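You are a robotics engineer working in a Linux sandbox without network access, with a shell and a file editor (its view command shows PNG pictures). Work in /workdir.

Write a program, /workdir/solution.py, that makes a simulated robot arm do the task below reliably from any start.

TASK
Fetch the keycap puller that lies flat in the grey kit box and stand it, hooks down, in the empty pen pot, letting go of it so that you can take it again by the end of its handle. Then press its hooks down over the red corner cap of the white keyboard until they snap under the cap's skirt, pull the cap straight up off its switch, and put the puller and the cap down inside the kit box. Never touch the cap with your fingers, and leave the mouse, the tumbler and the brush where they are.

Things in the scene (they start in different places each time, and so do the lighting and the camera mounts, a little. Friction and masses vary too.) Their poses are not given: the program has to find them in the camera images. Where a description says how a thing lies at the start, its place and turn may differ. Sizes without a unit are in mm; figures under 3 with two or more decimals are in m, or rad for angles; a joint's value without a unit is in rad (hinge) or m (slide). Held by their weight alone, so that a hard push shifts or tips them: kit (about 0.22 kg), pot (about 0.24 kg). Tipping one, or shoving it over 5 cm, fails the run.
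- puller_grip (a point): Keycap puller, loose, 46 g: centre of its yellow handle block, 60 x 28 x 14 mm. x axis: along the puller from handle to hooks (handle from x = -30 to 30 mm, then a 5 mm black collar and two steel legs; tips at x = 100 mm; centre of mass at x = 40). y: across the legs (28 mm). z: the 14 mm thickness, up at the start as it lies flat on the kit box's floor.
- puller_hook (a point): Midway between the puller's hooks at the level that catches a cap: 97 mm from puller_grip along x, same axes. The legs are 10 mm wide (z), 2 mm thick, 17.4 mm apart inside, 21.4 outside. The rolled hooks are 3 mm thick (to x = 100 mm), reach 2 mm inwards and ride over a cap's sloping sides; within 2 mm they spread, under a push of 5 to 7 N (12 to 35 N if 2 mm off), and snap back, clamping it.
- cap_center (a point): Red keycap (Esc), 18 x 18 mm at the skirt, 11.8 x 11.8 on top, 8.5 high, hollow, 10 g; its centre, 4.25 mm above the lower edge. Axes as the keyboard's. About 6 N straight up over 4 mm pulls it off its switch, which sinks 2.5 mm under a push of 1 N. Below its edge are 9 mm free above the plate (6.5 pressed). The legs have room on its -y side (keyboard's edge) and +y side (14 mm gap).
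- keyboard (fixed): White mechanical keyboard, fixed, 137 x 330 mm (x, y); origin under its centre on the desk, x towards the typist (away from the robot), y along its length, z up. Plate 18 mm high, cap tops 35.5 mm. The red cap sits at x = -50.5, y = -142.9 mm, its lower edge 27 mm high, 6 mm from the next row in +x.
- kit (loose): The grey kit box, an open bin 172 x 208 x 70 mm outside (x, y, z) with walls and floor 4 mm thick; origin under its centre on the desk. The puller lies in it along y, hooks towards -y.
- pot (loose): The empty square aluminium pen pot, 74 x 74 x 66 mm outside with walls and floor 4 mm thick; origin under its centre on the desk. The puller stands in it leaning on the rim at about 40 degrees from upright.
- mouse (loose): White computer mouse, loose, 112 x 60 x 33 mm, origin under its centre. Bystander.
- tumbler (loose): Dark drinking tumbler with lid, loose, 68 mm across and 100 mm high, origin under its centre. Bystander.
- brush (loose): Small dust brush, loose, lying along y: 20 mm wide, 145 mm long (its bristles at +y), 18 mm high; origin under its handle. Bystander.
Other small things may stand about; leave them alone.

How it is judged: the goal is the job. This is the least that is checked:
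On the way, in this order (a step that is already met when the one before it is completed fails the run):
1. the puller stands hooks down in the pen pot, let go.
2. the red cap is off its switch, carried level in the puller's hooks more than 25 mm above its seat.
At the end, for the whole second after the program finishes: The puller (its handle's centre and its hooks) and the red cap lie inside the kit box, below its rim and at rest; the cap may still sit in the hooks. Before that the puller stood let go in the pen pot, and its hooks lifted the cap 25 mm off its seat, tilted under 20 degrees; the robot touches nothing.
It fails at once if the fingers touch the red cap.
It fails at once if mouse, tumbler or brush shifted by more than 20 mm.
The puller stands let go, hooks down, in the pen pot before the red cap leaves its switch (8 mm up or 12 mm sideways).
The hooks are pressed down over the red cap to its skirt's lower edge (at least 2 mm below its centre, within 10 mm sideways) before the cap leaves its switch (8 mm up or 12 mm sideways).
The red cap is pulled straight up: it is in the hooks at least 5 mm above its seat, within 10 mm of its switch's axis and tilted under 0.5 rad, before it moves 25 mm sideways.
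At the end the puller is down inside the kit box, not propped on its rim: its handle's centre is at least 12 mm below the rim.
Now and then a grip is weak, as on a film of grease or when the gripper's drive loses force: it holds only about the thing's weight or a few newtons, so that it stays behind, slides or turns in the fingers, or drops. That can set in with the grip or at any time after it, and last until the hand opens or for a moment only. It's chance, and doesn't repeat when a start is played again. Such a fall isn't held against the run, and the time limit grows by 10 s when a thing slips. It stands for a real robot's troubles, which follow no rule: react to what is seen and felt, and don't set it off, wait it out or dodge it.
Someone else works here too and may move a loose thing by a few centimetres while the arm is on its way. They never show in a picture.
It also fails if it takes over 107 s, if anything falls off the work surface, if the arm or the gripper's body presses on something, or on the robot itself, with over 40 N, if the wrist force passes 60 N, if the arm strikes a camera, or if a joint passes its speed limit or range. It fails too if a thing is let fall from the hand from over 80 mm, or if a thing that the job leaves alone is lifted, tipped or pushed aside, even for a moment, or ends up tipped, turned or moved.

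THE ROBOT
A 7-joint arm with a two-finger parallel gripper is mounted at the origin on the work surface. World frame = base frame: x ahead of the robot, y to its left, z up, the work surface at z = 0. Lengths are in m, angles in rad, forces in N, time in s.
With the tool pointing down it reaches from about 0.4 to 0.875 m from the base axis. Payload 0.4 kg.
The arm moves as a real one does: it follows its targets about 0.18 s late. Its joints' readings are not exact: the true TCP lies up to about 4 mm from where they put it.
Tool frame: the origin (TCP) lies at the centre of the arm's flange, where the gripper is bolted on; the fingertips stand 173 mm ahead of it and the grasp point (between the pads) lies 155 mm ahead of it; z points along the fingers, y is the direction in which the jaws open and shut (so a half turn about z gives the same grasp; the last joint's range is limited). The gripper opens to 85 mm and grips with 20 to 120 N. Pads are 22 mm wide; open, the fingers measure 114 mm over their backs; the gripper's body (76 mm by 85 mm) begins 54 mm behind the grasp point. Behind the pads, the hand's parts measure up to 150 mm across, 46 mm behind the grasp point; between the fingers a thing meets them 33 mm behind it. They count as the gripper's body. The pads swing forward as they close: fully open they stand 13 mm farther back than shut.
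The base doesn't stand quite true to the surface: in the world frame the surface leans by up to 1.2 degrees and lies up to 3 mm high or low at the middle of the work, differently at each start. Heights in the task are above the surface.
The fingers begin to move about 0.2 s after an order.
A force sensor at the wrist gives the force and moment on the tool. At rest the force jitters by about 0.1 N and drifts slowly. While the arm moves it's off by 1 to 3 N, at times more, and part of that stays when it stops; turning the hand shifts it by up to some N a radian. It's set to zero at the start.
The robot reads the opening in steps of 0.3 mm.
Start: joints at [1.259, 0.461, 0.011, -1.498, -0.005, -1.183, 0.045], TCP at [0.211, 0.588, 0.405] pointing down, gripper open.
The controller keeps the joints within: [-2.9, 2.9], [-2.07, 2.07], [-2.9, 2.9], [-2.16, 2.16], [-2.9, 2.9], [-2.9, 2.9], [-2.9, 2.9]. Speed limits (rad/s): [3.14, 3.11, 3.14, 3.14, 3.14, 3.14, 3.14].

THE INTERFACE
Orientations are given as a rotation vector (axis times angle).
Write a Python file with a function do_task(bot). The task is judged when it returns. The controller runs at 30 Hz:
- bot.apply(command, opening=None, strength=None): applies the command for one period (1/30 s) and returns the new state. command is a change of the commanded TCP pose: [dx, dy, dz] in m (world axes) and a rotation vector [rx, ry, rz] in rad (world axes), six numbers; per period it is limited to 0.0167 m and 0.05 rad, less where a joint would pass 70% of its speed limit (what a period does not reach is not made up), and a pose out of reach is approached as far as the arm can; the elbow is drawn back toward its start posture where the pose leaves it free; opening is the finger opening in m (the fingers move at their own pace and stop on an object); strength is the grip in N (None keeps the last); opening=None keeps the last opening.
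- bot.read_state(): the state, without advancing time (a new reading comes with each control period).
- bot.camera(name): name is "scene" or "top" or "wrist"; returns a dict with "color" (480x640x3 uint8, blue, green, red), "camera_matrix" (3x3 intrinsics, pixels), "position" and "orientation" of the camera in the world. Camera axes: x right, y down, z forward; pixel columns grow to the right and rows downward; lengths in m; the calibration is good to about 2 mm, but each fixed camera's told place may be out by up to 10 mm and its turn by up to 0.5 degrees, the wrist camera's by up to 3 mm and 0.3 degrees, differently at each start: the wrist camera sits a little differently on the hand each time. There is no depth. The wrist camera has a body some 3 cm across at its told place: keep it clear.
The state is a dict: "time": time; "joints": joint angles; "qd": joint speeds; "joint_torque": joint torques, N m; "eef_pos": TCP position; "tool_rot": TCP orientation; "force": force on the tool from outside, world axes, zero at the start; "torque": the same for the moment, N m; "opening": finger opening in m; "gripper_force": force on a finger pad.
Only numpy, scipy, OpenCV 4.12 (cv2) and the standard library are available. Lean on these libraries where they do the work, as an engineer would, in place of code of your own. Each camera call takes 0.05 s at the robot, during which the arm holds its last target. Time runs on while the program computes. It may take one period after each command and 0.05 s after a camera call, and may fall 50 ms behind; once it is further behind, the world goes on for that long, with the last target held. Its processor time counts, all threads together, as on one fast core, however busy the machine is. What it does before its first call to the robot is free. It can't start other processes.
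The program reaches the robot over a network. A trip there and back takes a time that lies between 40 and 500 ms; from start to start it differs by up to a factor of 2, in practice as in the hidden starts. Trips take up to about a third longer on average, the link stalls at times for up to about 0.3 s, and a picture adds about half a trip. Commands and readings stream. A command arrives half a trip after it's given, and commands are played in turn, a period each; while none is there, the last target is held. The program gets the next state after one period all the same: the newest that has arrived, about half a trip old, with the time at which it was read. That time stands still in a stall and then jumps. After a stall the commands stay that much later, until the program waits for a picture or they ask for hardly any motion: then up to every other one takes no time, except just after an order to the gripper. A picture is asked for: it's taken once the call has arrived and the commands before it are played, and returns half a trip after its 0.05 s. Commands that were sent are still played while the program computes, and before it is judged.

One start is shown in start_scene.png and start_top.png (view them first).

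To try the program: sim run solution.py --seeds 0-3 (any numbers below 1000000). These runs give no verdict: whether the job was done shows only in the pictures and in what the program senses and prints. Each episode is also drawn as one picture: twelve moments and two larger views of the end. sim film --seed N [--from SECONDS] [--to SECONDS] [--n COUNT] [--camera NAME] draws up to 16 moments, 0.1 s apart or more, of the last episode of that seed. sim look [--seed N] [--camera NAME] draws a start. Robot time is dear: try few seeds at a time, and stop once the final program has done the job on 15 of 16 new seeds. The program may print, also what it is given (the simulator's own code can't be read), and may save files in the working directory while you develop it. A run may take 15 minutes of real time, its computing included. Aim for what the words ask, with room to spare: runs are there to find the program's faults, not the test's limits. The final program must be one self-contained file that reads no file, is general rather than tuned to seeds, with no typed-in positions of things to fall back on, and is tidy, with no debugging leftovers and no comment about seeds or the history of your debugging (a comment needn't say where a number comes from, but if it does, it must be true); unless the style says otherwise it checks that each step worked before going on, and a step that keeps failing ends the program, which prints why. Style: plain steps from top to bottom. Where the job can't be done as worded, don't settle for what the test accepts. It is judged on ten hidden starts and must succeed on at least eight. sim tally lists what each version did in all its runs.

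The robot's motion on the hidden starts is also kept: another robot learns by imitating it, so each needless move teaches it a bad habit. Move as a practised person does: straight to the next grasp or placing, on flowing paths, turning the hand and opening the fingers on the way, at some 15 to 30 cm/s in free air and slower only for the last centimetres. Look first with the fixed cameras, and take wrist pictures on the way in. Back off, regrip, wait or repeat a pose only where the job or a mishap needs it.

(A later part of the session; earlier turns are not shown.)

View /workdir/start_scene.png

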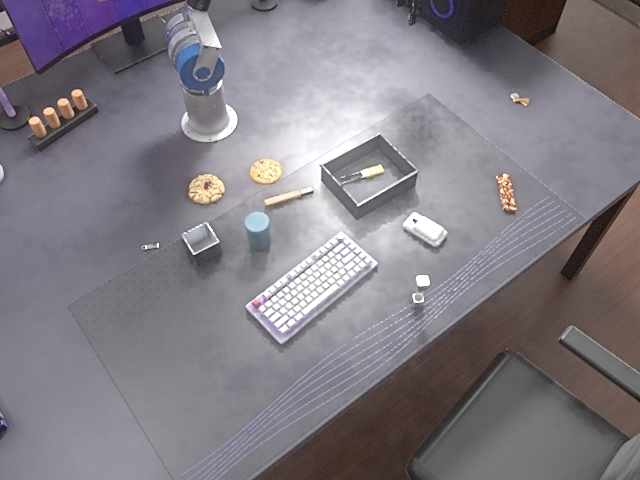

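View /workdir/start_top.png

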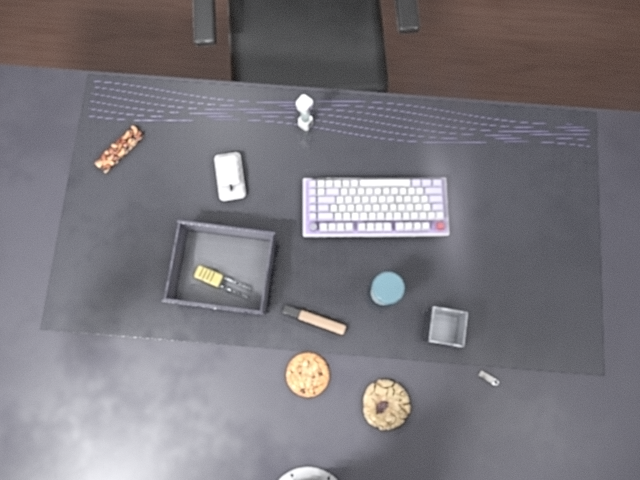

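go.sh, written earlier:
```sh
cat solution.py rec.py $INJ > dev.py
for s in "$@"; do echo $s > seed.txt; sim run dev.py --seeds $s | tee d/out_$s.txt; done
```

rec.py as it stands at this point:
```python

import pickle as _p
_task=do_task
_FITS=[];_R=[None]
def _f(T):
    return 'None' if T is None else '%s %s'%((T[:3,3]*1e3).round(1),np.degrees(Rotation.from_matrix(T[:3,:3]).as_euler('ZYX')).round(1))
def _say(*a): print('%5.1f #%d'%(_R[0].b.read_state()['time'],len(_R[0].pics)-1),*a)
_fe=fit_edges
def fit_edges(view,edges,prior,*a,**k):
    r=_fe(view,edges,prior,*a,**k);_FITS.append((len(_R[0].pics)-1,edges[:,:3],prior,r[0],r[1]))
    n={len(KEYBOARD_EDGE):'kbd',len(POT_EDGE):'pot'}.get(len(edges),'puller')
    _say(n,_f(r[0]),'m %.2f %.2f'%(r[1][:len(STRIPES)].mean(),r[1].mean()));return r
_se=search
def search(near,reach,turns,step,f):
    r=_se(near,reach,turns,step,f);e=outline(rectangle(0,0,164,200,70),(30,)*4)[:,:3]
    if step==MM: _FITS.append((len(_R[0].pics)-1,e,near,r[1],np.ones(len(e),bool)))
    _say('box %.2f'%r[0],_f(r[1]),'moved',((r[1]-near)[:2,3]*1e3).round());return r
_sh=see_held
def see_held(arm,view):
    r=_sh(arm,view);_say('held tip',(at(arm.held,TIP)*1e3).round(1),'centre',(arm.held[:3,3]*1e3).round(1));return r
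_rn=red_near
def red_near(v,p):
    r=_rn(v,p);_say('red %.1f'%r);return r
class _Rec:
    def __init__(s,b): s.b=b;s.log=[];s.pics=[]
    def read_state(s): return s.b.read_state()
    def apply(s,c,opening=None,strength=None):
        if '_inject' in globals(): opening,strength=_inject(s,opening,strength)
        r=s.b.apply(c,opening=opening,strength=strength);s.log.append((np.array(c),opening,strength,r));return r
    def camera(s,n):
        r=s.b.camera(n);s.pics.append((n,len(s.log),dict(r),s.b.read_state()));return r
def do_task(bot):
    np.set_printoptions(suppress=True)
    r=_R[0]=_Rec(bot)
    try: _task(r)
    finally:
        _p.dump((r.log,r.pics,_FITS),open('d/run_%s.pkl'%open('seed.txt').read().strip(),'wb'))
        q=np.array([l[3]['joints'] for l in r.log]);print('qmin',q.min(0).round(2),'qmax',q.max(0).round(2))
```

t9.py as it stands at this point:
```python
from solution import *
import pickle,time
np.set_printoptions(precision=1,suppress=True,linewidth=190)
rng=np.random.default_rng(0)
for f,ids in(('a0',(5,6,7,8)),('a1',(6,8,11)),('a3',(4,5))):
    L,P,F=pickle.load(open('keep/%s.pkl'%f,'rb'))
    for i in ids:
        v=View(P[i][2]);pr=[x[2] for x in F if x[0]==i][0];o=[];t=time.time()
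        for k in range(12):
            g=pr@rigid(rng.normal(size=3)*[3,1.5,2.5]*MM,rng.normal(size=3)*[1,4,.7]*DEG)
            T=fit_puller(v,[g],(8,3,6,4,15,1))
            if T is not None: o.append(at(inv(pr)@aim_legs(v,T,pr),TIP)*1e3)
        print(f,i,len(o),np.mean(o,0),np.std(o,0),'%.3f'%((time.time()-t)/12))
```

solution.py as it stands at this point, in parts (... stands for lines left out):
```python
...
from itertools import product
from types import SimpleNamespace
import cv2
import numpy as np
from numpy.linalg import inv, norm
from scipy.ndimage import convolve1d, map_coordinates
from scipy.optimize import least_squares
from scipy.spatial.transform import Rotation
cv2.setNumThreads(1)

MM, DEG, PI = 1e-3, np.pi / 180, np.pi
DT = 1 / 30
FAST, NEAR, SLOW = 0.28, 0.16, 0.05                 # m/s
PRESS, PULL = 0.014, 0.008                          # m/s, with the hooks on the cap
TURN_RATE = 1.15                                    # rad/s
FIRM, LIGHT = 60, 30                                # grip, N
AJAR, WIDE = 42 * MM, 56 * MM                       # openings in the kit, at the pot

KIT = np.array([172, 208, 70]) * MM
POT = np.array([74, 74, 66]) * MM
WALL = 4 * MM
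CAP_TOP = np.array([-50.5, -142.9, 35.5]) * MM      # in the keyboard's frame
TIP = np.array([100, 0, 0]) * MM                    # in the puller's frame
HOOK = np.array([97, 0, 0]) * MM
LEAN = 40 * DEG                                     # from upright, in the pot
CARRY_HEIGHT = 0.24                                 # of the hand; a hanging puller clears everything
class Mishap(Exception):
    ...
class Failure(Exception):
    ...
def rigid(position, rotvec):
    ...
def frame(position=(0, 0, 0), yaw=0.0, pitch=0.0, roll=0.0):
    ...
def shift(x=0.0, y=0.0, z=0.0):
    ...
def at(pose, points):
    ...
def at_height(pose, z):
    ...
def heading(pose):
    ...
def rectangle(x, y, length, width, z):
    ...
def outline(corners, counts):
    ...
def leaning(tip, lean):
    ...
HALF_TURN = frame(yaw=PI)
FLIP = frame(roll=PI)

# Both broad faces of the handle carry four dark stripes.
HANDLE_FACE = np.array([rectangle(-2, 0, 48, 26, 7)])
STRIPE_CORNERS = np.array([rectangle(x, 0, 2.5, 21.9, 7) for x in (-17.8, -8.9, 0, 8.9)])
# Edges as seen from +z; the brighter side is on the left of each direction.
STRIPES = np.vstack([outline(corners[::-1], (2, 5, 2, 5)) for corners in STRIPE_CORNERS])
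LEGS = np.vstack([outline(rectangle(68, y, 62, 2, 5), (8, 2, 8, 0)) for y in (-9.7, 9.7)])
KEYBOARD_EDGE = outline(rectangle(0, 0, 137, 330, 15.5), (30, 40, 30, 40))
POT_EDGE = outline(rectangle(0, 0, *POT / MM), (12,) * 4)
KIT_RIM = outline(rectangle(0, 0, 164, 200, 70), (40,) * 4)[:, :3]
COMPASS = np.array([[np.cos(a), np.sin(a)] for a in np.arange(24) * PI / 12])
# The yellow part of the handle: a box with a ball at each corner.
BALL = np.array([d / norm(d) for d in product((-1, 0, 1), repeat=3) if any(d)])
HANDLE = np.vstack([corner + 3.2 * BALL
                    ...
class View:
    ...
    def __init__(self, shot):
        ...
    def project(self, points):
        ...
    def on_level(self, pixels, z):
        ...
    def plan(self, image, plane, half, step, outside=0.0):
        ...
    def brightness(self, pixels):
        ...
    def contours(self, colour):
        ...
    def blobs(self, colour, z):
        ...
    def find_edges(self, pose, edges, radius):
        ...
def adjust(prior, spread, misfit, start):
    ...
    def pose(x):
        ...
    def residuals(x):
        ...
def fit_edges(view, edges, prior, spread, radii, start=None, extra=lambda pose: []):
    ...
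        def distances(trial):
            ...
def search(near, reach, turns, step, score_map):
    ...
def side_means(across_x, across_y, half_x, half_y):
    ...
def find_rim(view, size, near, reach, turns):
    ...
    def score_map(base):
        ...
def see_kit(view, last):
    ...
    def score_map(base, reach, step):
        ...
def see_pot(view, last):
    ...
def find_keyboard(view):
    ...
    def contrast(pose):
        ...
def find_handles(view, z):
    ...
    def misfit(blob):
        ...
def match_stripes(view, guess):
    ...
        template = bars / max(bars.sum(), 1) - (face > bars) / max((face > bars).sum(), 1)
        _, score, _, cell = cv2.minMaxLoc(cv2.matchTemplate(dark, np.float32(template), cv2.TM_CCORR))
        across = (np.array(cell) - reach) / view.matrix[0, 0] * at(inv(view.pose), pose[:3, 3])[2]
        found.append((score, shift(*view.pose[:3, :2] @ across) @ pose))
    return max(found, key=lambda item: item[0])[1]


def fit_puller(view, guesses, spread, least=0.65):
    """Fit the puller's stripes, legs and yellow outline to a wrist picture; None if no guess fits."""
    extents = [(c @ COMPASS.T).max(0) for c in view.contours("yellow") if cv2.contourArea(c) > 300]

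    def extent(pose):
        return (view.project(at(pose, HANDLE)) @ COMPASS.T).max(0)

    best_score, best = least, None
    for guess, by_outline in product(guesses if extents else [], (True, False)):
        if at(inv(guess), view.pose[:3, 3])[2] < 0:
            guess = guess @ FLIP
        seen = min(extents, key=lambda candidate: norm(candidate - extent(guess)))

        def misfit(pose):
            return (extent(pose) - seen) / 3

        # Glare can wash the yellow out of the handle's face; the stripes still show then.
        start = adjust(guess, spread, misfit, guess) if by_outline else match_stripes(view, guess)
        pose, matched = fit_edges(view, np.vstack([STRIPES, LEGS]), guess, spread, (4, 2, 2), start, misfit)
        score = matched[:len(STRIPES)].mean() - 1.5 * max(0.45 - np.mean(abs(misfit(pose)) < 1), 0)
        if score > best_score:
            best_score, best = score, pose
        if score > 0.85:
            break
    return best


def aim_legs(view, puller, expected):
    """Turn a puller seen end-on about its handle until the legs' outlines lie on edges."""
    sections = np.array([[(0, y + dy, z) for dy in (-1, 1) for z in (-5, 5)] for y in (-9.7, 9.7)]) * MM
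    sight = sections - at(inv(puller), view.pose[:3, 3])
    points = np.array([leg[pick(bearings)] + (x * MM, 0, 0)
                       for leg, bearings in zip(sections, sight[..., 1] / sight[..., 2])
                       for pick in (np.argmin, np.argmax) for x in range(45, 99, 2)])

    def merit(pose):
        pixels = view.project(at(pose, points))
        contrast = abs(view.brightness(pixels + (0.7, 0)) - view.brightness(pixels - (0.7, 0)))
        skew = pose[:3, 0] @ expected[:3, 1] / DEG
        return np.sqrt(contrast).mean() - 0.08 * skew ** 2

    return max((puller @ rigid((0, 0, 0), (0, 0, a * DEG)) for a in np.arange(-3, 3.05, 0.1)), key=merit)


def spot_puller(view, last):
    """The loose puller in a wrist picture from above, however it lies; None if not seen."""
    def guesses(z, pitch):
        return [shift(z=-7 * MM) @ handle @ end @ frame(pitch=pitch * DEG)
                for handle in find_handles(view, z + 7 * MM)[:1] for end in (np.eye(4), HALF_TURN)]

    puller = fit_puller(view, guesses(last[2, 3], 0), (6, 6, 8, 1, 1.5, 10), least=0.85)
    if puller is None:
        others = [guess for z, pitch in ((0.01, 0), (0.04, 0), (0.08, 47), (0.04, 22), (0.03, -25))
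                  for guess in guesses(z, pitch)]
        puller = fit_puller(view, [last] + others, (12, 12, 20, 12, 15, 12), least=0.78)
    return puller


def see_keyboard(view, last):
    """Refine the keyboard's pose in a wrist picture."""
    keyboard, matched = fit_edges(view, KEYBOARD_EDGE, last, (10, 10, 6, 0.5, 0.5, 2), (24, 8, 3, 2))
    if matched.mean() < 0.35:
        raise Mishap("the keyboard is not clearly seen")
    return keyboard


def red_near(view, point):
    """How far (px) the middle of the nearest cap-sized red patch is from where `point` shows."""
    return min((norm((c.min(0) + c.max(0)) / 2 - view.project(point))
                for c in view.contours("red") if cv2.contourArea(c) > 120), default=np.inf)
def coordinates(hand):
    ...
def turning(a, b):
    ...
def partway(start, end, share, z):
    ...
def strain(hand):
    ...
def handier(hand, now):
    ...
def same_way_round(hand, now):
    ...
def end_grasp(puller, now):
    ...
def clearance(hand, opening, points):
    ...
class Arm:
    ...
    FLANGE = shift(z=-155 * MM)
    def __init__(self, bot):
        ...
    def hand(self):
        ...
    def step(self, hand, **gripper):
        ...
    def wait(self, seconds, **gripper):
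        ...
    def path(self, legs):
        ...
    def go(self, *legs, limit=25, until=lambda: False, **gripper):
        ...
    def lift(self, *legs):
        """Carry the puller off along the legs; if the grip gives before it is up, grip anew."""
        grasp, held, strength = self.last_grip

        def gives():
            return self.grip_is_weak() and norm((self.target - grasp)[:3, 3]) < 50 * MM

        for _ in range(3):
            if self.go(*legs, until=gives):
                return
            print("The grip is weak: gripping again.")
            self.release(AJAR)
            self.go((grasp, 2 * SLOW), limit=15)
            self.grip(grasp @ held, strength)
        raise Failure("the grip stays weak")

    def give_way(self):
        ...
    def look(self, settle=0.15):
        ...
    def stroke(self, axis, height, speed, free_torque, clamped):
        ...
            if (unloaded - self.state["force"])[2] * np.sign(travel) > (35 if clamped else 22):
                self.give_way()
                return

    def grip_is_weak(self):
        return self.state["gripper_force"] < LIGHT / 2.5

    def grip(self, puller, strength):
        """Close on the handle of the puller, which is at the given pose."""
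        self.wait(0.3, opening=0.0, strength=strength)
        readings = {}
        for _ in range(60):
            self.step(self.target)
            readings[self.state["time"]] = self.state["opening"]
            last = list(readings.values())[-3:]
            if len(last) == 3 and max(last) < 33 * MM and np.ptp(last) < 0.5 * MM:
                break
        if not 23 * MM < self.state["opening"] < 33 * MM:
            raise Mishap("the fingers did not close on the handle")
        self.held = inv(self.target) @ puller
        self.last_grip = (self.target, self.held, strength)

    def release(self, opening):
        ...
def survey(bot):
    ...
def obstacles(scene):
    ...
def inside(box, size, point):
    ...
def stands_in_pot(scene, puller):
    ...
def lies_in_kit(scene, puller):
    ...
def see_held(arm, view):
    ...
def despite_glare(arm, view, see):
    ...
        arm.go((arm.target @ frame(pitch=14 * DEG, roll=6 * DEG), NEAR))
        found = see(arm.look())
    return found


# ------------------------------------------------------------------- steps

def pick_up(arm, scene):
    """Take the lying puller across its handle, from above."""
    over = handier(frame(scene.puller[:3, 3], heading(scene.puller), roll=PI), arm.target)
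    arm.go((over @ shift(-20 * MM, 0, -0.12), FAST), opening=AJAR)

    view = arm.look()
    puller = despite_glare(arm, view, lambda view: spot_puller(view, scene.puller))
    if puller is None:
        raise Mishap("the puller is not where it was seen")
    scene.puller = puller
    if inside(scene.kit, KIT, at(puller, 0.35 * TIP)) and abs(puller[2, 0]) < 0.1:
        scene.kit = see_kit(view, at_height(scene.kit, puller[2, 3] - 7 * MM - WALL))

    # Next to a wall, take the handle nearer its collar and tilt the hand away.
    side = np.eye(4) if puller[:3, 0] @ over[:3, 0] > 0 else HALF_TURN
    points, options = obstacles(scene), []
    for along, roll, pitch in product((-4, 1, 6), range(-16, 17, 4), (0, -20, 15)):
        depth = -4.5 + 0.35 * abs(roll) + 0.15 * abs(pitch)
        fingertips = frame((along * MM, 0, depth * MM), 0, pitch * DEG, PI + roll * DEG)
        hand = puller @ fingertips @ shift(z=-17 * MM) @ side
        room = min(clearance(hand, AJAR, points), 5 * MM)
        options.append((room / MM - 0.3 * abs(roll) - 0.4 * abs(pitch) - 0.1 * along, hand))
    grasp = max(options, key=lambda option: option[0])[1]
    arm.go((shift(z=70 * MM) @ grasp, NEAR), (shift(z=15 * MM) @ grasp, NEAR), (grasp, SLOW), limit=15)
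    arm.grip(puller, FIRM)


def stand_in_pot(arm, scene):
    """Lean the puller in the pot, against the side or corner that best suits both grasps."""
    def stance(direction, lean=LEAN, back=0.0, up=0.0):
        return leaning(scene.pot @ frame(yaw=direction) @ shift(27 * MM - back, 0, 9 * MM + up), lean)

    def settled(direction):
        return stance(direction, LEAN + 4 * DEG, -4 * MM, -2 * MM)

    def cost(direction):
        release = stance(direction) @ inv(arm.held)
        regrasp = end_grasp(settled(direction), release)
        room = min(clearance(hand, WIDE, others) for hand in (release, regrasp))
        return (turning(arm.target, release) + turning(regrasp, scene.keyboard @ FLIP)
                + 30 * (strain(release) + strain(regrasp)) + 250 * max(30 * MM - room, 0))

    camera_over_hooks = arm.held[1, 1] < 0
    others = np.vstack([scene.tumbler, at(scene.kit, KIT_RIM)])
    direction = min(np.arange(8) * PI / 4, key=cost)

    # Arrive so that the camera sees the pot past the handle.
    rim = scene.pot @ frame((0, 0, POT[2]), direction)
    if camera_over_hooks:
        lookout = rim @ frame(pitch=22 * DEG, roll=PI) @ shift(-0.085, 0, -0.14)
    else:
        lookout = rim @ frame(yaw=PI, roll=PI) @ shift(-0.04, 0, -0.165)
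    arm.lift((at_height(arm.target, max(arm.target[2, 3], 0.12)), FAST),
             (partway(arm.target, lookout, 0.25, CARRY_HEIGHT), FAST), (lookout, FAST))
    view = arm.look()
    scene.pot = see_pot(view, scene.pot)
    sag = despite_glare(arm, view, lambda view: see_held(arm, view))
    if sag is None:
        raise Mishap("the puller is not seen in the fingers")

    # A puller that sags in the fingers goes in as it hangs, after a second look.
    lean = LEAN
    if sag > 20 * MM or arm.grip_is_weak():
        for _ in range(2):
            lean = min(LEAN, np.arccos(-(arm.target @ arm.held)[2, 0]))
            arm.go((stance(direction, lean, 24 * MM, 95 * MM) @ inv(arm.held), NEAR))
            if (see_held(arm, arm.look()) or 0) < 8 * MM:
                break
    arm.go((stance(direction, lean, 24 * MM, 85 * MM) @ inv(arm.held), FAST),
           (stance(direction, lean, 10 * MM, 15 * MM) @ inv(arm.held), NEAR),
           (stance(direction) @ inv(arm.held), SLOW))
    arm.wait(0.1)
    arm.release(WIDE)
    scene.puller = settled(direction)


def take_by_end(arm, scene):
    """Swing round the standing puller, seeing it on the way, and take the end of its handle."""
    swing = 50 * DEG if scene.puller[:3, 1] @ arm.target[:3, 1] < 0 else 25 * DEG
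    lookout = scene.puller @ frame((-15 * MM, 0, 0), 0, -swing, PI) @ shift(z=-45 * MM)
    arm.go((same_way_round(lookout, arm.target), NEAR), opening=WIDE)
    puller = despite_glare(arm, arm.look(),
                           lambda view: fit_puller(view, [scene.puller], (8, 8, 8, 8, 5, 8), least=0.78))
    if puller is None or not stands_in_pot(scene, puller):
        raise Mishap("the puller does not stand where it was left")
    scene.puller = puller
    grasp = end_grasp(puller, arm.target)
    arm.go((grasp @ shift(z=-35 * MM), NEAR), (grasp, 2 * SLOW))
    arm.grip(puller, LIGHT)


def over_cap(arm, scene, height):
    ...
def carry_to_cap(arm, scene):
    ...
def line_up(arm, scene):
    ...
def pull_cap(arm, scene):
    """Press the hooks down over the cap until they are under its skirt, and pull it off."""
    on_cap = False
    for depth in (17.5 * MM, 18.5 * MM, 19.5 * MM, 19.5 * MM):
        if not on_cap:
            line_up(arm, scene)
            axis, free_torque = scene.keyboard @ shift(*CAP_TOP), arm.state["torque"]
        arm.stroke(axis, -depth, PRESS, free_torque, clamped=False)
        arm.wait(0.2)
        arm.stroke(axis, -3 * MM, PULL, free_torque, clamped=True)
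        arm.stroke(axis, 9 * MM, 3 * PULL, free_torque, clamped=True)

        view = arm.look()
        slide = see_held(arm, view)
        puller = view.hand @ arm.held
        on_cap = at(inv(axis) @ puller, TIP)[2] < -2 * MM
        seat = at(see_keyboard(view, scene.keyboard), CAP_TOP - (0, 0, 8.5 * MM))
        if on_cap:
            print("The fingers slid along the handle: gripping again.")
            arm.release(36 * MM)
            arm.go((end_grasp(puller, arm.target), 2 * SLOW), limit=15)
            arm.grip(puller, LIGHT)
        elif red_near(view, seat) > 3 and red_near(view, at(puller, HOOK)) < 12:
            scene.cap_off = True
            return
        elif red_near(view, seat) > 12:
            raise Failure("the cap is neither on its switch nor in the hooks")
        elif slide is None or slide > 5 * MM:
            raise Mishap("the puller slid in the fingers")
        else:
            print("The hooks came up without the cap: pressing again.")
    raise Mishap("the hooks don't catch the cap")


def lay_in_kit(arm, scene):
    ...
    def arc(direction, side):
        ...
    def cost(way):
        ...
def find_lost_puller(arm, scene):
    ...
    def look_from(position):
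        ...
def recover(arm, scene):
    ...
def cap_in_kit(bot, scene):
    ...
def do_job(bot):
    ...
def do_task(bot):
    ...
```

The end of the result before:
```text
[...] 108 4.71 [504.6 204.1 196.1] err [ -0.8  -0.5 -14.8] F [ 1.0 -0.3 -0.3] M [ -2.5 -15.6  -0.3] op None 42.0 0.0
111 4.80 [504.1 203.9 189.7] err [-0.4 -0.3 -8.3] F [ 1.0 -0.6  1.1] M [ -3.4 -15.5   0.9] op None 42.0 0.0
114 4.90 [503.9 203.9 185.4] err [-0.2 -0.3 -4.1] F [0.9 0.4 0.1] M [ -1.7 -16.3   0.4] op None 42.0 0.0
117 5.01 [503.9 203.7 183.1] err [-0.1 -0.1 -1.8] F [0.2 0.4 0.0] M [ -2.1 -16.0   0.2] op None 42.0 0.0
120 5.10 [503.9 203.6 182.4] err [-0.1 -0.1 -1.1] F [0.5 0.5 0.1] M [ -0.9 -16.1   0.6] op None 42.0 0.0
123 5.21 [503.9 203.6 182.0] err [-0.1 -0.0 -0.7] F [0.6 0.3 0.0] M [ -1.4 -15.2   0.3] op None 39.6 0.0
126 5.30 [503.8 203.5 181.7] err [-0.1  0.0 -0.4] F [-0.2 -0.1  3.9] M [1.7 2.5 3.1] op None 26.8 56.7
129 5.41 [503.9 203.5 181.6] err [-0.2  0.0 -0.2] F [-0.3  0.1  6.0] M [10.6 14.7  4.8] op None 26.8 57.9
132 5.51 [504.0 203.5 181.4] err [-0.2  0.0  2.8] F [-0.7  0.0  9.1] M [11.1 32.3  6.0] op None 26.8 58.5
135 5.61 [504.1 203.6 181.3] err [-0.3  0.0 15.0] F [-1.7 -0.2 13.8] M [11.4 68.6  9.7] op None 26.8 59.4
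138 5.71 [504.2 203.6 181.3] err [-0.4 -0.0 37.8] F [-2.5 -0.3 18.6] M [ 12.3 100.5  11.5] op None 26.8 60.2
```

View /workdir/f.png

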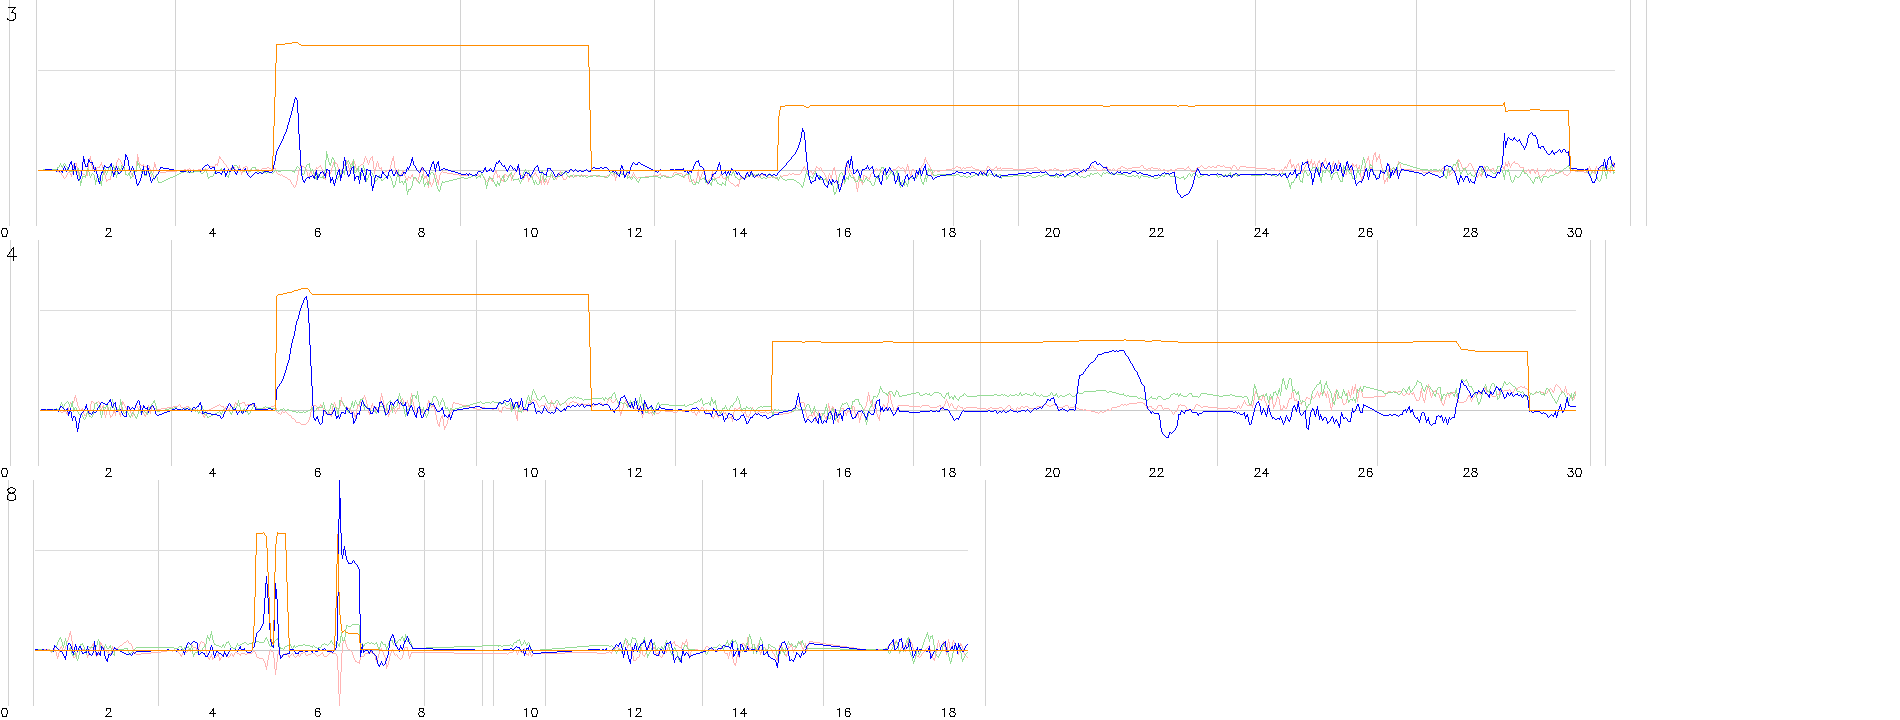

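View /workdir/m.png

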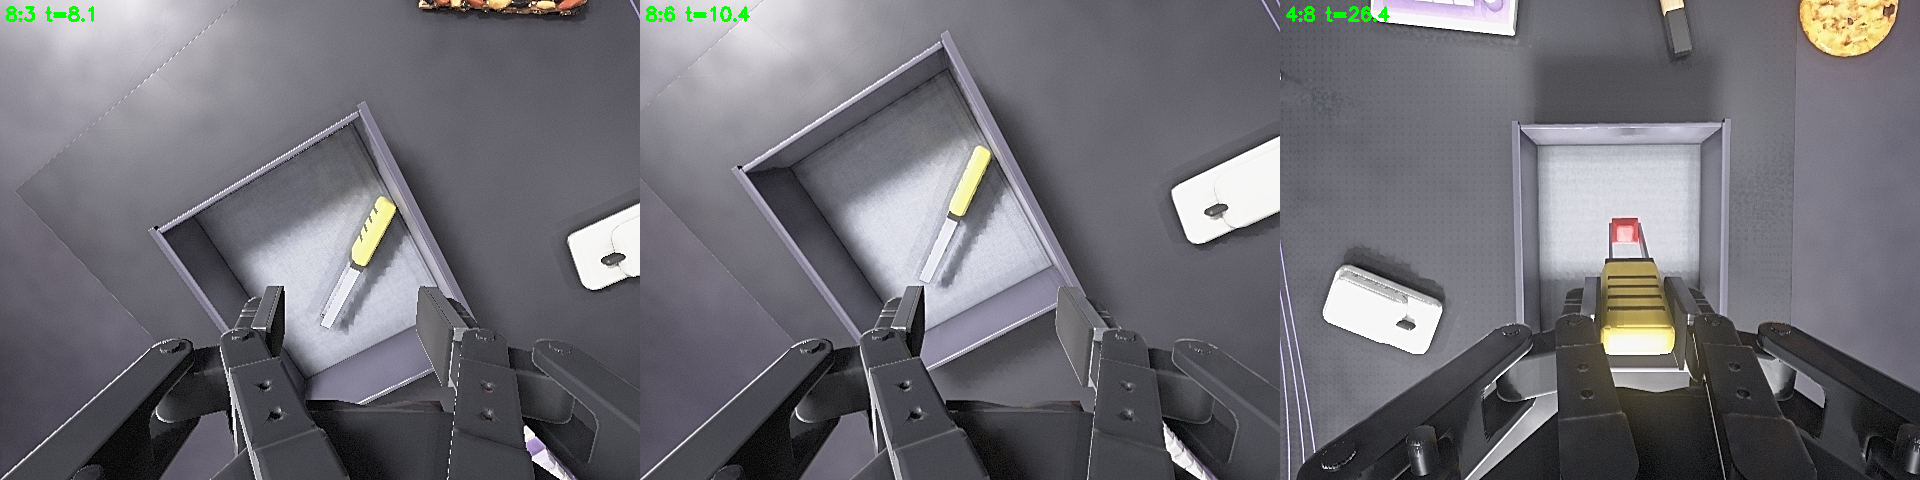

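```bash
cd /workdir; for s in 3 4 8; do cp d/run_$s.pkl keep/b$s.pkl; done; python3 - <<'E'
s=open('solution.py').read()
def rep(a,b,n=1):
    global s
    assert s.count(a)==n,(a,s.count(a))
    s=s.replace(a,b)
rep("FIRM, LIGHT = 60, 30                                # grip, N","STRENGTH = 30                                       # of the grip, N")
rep("LIGHT / 2.5","STRENGTH / 2.5")
rep("def grip(self, puller, strength):","def grip(self, puller):")
rep("strength=strength)","strength=STRENGTH)")
rep("(self.target, self.held, strength)","(self.target, self.held)")
rep("grasp, held, strength = ","grasp, held = ")
rep("self.grip(grasp @ held, strength)","self.grip(grasp @ held)")
rep("arm.grip(puller, LIGHT)","arm.grip(puller)",2)
rep("(2, 5, 2, 5)","(3, 4, 3, 4)")
a=s.index('    best_score, best = least, None');b=s.index('def aim_legs')
s=s[:a]+'''    best_score, best = least, None
    for guess in guesses:
        if at(inv(guess), view.pose[:3, 3])[2] < 0:
            guess = guess @ FLIP
        misfit = outline_misfit(view, guess)
        # Glare can wash the yellow out of the handle's face; the stripes still show then.
        for start in (match_stripes(view, guess), adjust(guess, spread, misfit, guess)):
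            pose, matched = fit_edges(view, np.vstack([STRIPES, LEGS]), guess, spread, (4, 2, 2), start, misfit)
            on_outline = np.mean(abs(misfit(pose)) < 1)
            score = matched[:len(STRIPES)].mean() + np.interp(on_outline, (0, 0.45, 1), (-0.7, -0.05, 0.05))
            if score > best_score:
                best_score, best = score, pose
        if best_score > 0.85:
            break
    return best


'''+s[b:]
a=s.index('def fit_puller');b=s.index('    best_score, best = least, None')
s=s[:a]+'''def outline_misfit(view, guess):
    """A function of the puller's pose: how far the handle's outline is from the nearest yellow patch.

    It gives a value for each compass direction, in units of 3 px.
    """
    def extent(pose):
        return (view.project(at(pose, HANDLE)) @ COMPASS.T).max(0)

    patches = [(c @ COMPASS.T).max(0) for c in view.contours("yellow") if cv2.contourArea(c) > 300]
    seen = min(patches, key=lambda patch: norm(patch - extent(guess)), default=0)
    return lambda pose: (extent(pose) - seen) / 3


def fit_puller(view, guesses, spread, least=0.65):
    """Fit the puller's stripes, legs and outline to a wrist picture; None if no guess fits."""
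'''+s[b:]
a=s.index('def spot_puller');b=s.index('def see_keyboard')
s=s[:a]+'''def spot_puller(view, last):
    """The loose puller in a wrist picture from above: flat, sloping or on its edge. None if unseen."""
    def guesses(z, pitch=0, roll=0):
        return [shift(z=-7 * MM) @ handle @ end @ frame(pitch=pitch * DEG, roll=roll * DEG)
                for handle in find_handles(view, z + 7 * MM)[:1] for end in (np.eye(4), HALF_TURN)]

    puller = fit_puller(view, guesses(last[2, 3]), (6, 6, 8, 1, 1.5, 10), least=0.85)
    if puller is None:
        sloping = [guess for z, pitch in ((0.01, 0), (0.04, 0), (0.08, 47), (0.04, 22), (0.03, -25))
                   for guess in guesses(z, pitch)]
        puller = fit_puller(view, [last] + sloping, (12, 12, 20, 12, 15, 12), least=0.82)
    if puller is None:
        for guess in guesses(0.02, roll=90)[:1]:
            misfit = outline_misfit(view, guess)
            pose = adjust(guess, (12, 20, 12, 2, 10, 2), misfit, guess)
            if np.mean(abs(misfit(pose)) < 0.5) > 0.9 and 0 < pose[2, 3] < 0.06:
                puller = pose
    return puller


'''+s[b:]
a=s.index('def pick_up');b=s.index('def stand_in_pot')
s=s[:a]+'''def hover_over_puller(arm, scene):
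    """Stop above the lying puller and see exactly where it, and the kit box round it, are."""
    over = handier(frame(scene.puller[:3, 3], heading(scene.puller), roll=PI), arm.target)
    arm.go((over @ shift(-20 * MM, 0, -0.12), FAST), opening=AJAR)
    view = arm.look()
    puller = despite_glare(arm, view, lambda view: spot_puller(view, scene.puller))
    if puller is None:
        raise Mishap("the puller is not where it was seen")
    scene.puller = puller
    if inside(scene.kit, KIT, at(puller, 0.35 * TIP)) and puller[2, 2] > 0.99:
        scene.kit = see_kit(view, at_height(scene.kit, puller[2, 3] - 7 * MM - WALL))


def tip_over(arm, scene):
    """Push a puller that lies on its narrow edge flat, with one pad moving sideways and up."""
    middle = handier(frame(scene.puller[:3, 3], heading(scene.puller), roll=PI), arm.target)
    pushes = [(middle @ shift(0, way * 13 * MM, -13 * MM), middle @ shift(0, way * 43 * MM, -25 * MM))
              for way in (-1, 1)]
    points = obstacles(scene)
    start, end = max(pushes, key=lambda push: min(clearance(hand, WIDE, points) for hand in push))
    arm.go((shift(z=70 * MM) @ start, NEAR), (start, 2 * SLOW), limit=15, opening=WIDE)
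    arm.go((end, SLOW), (shift(z=70 * MM) @ end, NEAR))


def pick_up(arm, scene):
    """Take the lying puller across its handle, from above."""
    hover_over_puller(arm, scene)
    if abs(scene.puller[2, 1]) > 0.8:
        tip_over(arm, scene)
        hover_over_puller(arm, scene)
        if abs(scene.puller[2, 1]) > 0.8:
            raise Mishap("the puller stays on its edge")

    # Next to a wall, take the handle nearer its collar, tilt the hand away or turn the jaws;
    # they then swing the puller into line as they close.
    points, options = obstacles(scene), []
    for along, yaw, pitch, roll in product((-4, 5), (0, -12, 12, -24, 24), (0, -20, 15), (0, -4, 4, -8, 8)):
        pivot = scene.puller @ frame((along * MM, 0, 0), yaw * DEG)
        height = (-4.5 + 0.25 * abs(roll) + 0.15 * abs(pitch)) * MM
        fingertips = pivot @ frame((0, 0, height), 0, pitch * DEG, PI + roll * DEG)
        hand = same_way_round(fingertips @ shift(z=-17 * MM), arm.target)
        opening, gripped = AJAR + abs(yaw) / 2 * MM, pivot @ shift(-along * MM)
        room = min(clearance(hand, opening, points), 4 * MM,
                   norm((points - at(gripped, TIP))[:, :2], axis=1).min() - 8 * MM if yaw else 1)
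        awkward = 0.1 * along + 0.08 * abs(yaw) + 0.4 * abs(pitch) + 0.45 * abs(roll)
        options.append((room / MM - awkward, hand, opening, gripped))
    _, grasp, opening, gripped = max(options, key=lambda option: option[0])
    arm.go((shift(z=70 * MM) @ grasp, NEAR), (shift(z=15 * MM) @ grasp, NEAR), (grasp, SLOW),
           limit=15, opening=opening)
    arm.grip(gripped)


'''+s[b:]
open('solution.py','w').write(s)
s=open('rec.py').read()
s=s.replace("    _say(n,_f(r[0]),'m %.2f %.2f'%(r[1][:len(STRIPES)].mean(),r[1].mean()));return r","""    if n=='puller': _TR.append(_FITS.pop())
    else: _say(n,_f(r[0]),'m %.2f'%r[1].mean())
    return r
_TR=[];_fp=fit_puller
def fit_puller(*a,**k):
    _TR.clear();r=_fp(*a,**k);b=[t for t in _TR if t[3] is r];_FITS.extend(b)
    _say('puller',_f(r),['%.2f'%t[4][:len(STRIPES)].mean() for t in b],'of',len(_TR));return r
_gr=Arm.grip
def _grip(a,p):
    _say('grip',_f(a.target));_gr(a,p);_say('opening %.1f'%(a.state['opening']*1e3))
Arm.grip=_grip""")
open('rec.py','w').write(s)
E
sed -i "s/('a3',(4,5))/('b4',(5,8)),('b3',(6,8))/" t9.py; python3 t9.py; python3 - <<'E'
from solution import *
import pickle
L,P,F=pickle.load(open('keep/b8.pkl','rb'))
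for i in(3,6,8):
    T=spot_puller(View(P[i][2]),F[3][3]);print(None if T is None else T.round(3))
E
bash go.sh 8 4
```

```text
a0 5 12 [104.    2.2  -0.6] [2.2 0.1 0.4] 0.063
a0 6 12 [99.  -0.3 -2. ] [0.1 0.1 0.1] 0.055
a0 7 12 [99.8  0.2  0.2] [0.7 0.  0.2] 0.054
a0 8 12 [99.3  0.1  0.8] [0.1 0.  0.2] 0.046
a1 6 12 [101.2   2.7 -11.2] [0.1 0.1 0. ] 0.041
a1 8 12 [101.    0.   -0.2] [0.1 0.  0.1] 0.055
a1 11 11 [101.   -0.1  -0.2] [0.2 0.1 0.5] 0.052
b4 5 12 [102.7  -1.   -1.4] [0.1 0.1 0. ] 0.061
b4 8 12 [99.9  0.1  0.1] [0.4 0.1 0.1] 0.058
b3 6 12 [99.4 -0.2 -0.9] [0.1 0.1 0. ] 0.056
b3 8 12 [101.    0.1   1.5] [0.2 0.1 0.2] 0.052
[[ 0.875 -0.018  0.483  0.565]
 [ 0.483  0.011 -0.875  0.409]
 [ 0.01   1.     0.019  0.029]
 [ 0.     0.     0.     1.   ]]
None
None
seed 8: ran (33.49 s, 0.9 s of it while the program computed)
  peaks (forces smoothed over 0.04 s; joint_speed as a share of its limit): {'wrist_N': 18.08, 'joint_speed': 0.37}; upsets: ['pot was moved 16 mm at 10.7 s']
  printed:
      3.1 #2 puller [549.5 431.7  14.4] [-125.5   -1.1   -0.1] ['0.98'] of 4
      3.1 #2 box 0.36 [513.  402.8   3.4] [-6.  0.  0.] moved [3. 6.]
      3.2 #2 box 0.36 [512.9 401.8   3.4] [-5.5  0.   0. ] moved [-0. -1.]
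      4.7 #2 grip [546.8 427.8  27. ] [ 30.5   1.1 179.7]
      5.3 #2 opening 27.6
      9.6 #3 box 0.77 [ 544.1 -399.5    0. ] [6. 0. 0.] moved [-0.  4.]
      9.6 #3 pot [ 543.2 -398.8    1.4] [ 4.8 -0.  -0. ] m 0.83
      9.8 #3 puller [ 520.5 -422.1  219.6] [-128.2    1.7   -1.7] ['0.84'] of 8
      9.8 #3 held tip [-91.3   3.9  16.1] centre [ 8.5 -3.  13.4]
     13.6 #4 puller [ 575.3 -363.9   82.1] [-132.2   43.9    9.2] ['1.00'] of 2
     15.5 #4 grip [ 583.6 -354.8   93.9] [ 33.7  49.3 169.8]
     16.2 #4 opening 27.3
     18.8 #5 puller [ 499.3 -191.2  164.1] [-55.8  89.3 -61.3] ['1.00'] of 2
     18.8 #5 held tip [ 13.3  -0.6 117.6] centre [ 5.6 -1.8 17.9]
     18.8 #5 kbd [535.6 -42.6   0.5] [ 4.8 -0.4 -0.2] m 0.79
     20.0 #6 puller [ 497.1 -188.3  141.6] [-28.3  89.5 -33.1] ['1.00'] of 2
     20.0 #6 held tip [ 13.3  -0.6 117.2] centre [ 5.7 -1.8 17.5]
     20.0 #6 kbd [535.7 -42.5  -0.1] [ 4.8  0.1 -0.4] m 0.77
     24.4 #7 puller [ 496.7 -189.   145.2] [-16.5  89.4 -21.4] ['1.00'] of 2
     24.4 #7 held tip [ 13.5  -0.5 117.2] centre [ 5.7 -1.8 17.5]
     24.4 #7 kbd [535.7 -42.6  -0.3] [ 4.8  0.6 -0.4] m 0.74
     24.4 #7 red 9.7
     24.4 #7 red 1.8
     27.7 #8 puller [510.  408.7 208.1] [ -92.2   81.4 -176.5] ['1.00'] of 2
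     27.7 #8 held tip [ 15.3  -0.7 116.3] centre [ 6.3 -2.  16.7]
     27.8 #8 box 0.57 [510.9 402.    3.4] [-5.5  0.   0. ] moved [-2.  0.]
     27.8 #8 box 0.50 [513.9 401.7   3.4] [-5.5  0.   0. ] moved [ 3. -0.]
     31.9 #9 puller [514.9 436.   16.5] [-95.4  -1.4   0. ] ['1.00'] of 4
    Done: the puller and the red cap lie in the kit box.
    qmin [-1.11  0.28 -0.31 -1.8  -0.52 -1.77 -2.05] qmax [ 1.26  1.06  0.33 -1.06  0.73 -0.91  0.15]
seed 8 drawn, picture: /workdir/pics/film_31_8.png
seed 4: ran (32.34 s, 0.8 s of it while the program computed)
  peaks (forces smoothed over 0.04 s; joint_speed as a share of its limit): {'wrist_N': 23.18, 'joint_speed': 0.46}
  printed:
      3.3 #2 puller [467.9 211.4  13.6] [70.   3.   0.2] ['1.00'] of 2
      3.3 #2 box 0.37 [498.4 252.7   2.6] [0. 0. 0.] moved [6. 2.]
      3.3 #2 box 0.32 [499.4 251.7   2.6] [-1.  0.  0.] moved [ 1. -1.]
      4.7 #2 grip [472.1 215.9  27.6] [  70.     3.  -171.8]
      5.4 #2 opening 27.8
      9.2 #3 box 0.74 [ 591.7 -409.8    0. ] [3. 0. 0.] moved [ 6. -8.]
      9.2 #3 pot [ 592.4 -410.2    2.1] [ 3.9 -0.  -0.1] m 0.94
      9.3 #3 puller [ 558.5 -427.5  216.4] [48.7 21.4 -7.1] ['0.93'] of 2
      9.3 #3 held tip [95.4 -2.3 15. ] centre [-4.6 -0.9 15.8]
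     13.0 #4 puller [ 569.7 -436.1   83.3] [50.9 46.5  4.2] ['1.00'] of 2
     14.3 #4 grip [ 562.3 -445.2   95.6] [  45.5  -39.4 -176.2]
     15.0 #4 opening 27.6
     17.7 #5 puller [ 564.5 -260.1  165.7] [-59.   88.8 -53.8] ['1.00'] of 2
     17.7 #5 held tip [  7.4   0.9 119.7] centre [-0.5 -0.4 20. ]
     17.7 #5 kbd [ 643.5 -130.2   -0.1] [-7.1  0.2 -0.3] m 0.79
     18.9 #6 puller [ 576.3 -265.2  140.3] [-155.9   89.6 -149.4] ['0.93'] of 2
     18.9 #6 held tip [  7.3   0.9 119.6] centre [-0.5 -0.4 20. ]
     18.9 #6 kbd [ 643.9 -130.1    1.3] [-7.4  0.8  0.6] m 0.66
     23.4 #7 puller [ 576.  -265.4  144.2] [-119.6   89.6 -113.1] ['0.95'] of 2
     23.4 #7 held tip [  7.7   0.9 119.4] centre [-0.4 -0.5 19.7]
     23.4 #7 kbd [ 643.6 -130.3    0.3] [-7.2  0.7  0.1] m 0.69
     23.4 #7 red 10.9
     23.4 #7 red 2.0
     26.5 #8 puller [502.2 254.6 213.3] [-96.8  73.7  -7.7] ['0.96'] of 2
     26.5 #8 held tip [  8.3   0.7 117.7] centre [ 0.5 -0.5 18. ]
     26.5 #8 box 0.40 [499.3 247.7   2.6] [-1.  0.  0.] moved [-0. -4.]
     26.6 #8 box 0.41 [500.3 246.7   2.6] [-0.5  0.   0. ] moved [ 1. -1.]
     30.7 #9 puller [502.2 275.8  13.4] [-90.    3.   -0.1] ['1.00'] of 4
    Done: the puller and the red cap lie in the kit box.
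    qmin [-1.11  0.29 -0.3  -1.93 -0.52 -1.49 -1.87] qmax [ 1.26  1.14  0.36 -1.04  0.45 -0.82  2.5 ]
seed 4 drawn, picture: /workdir/pics/film_32_4.png
```

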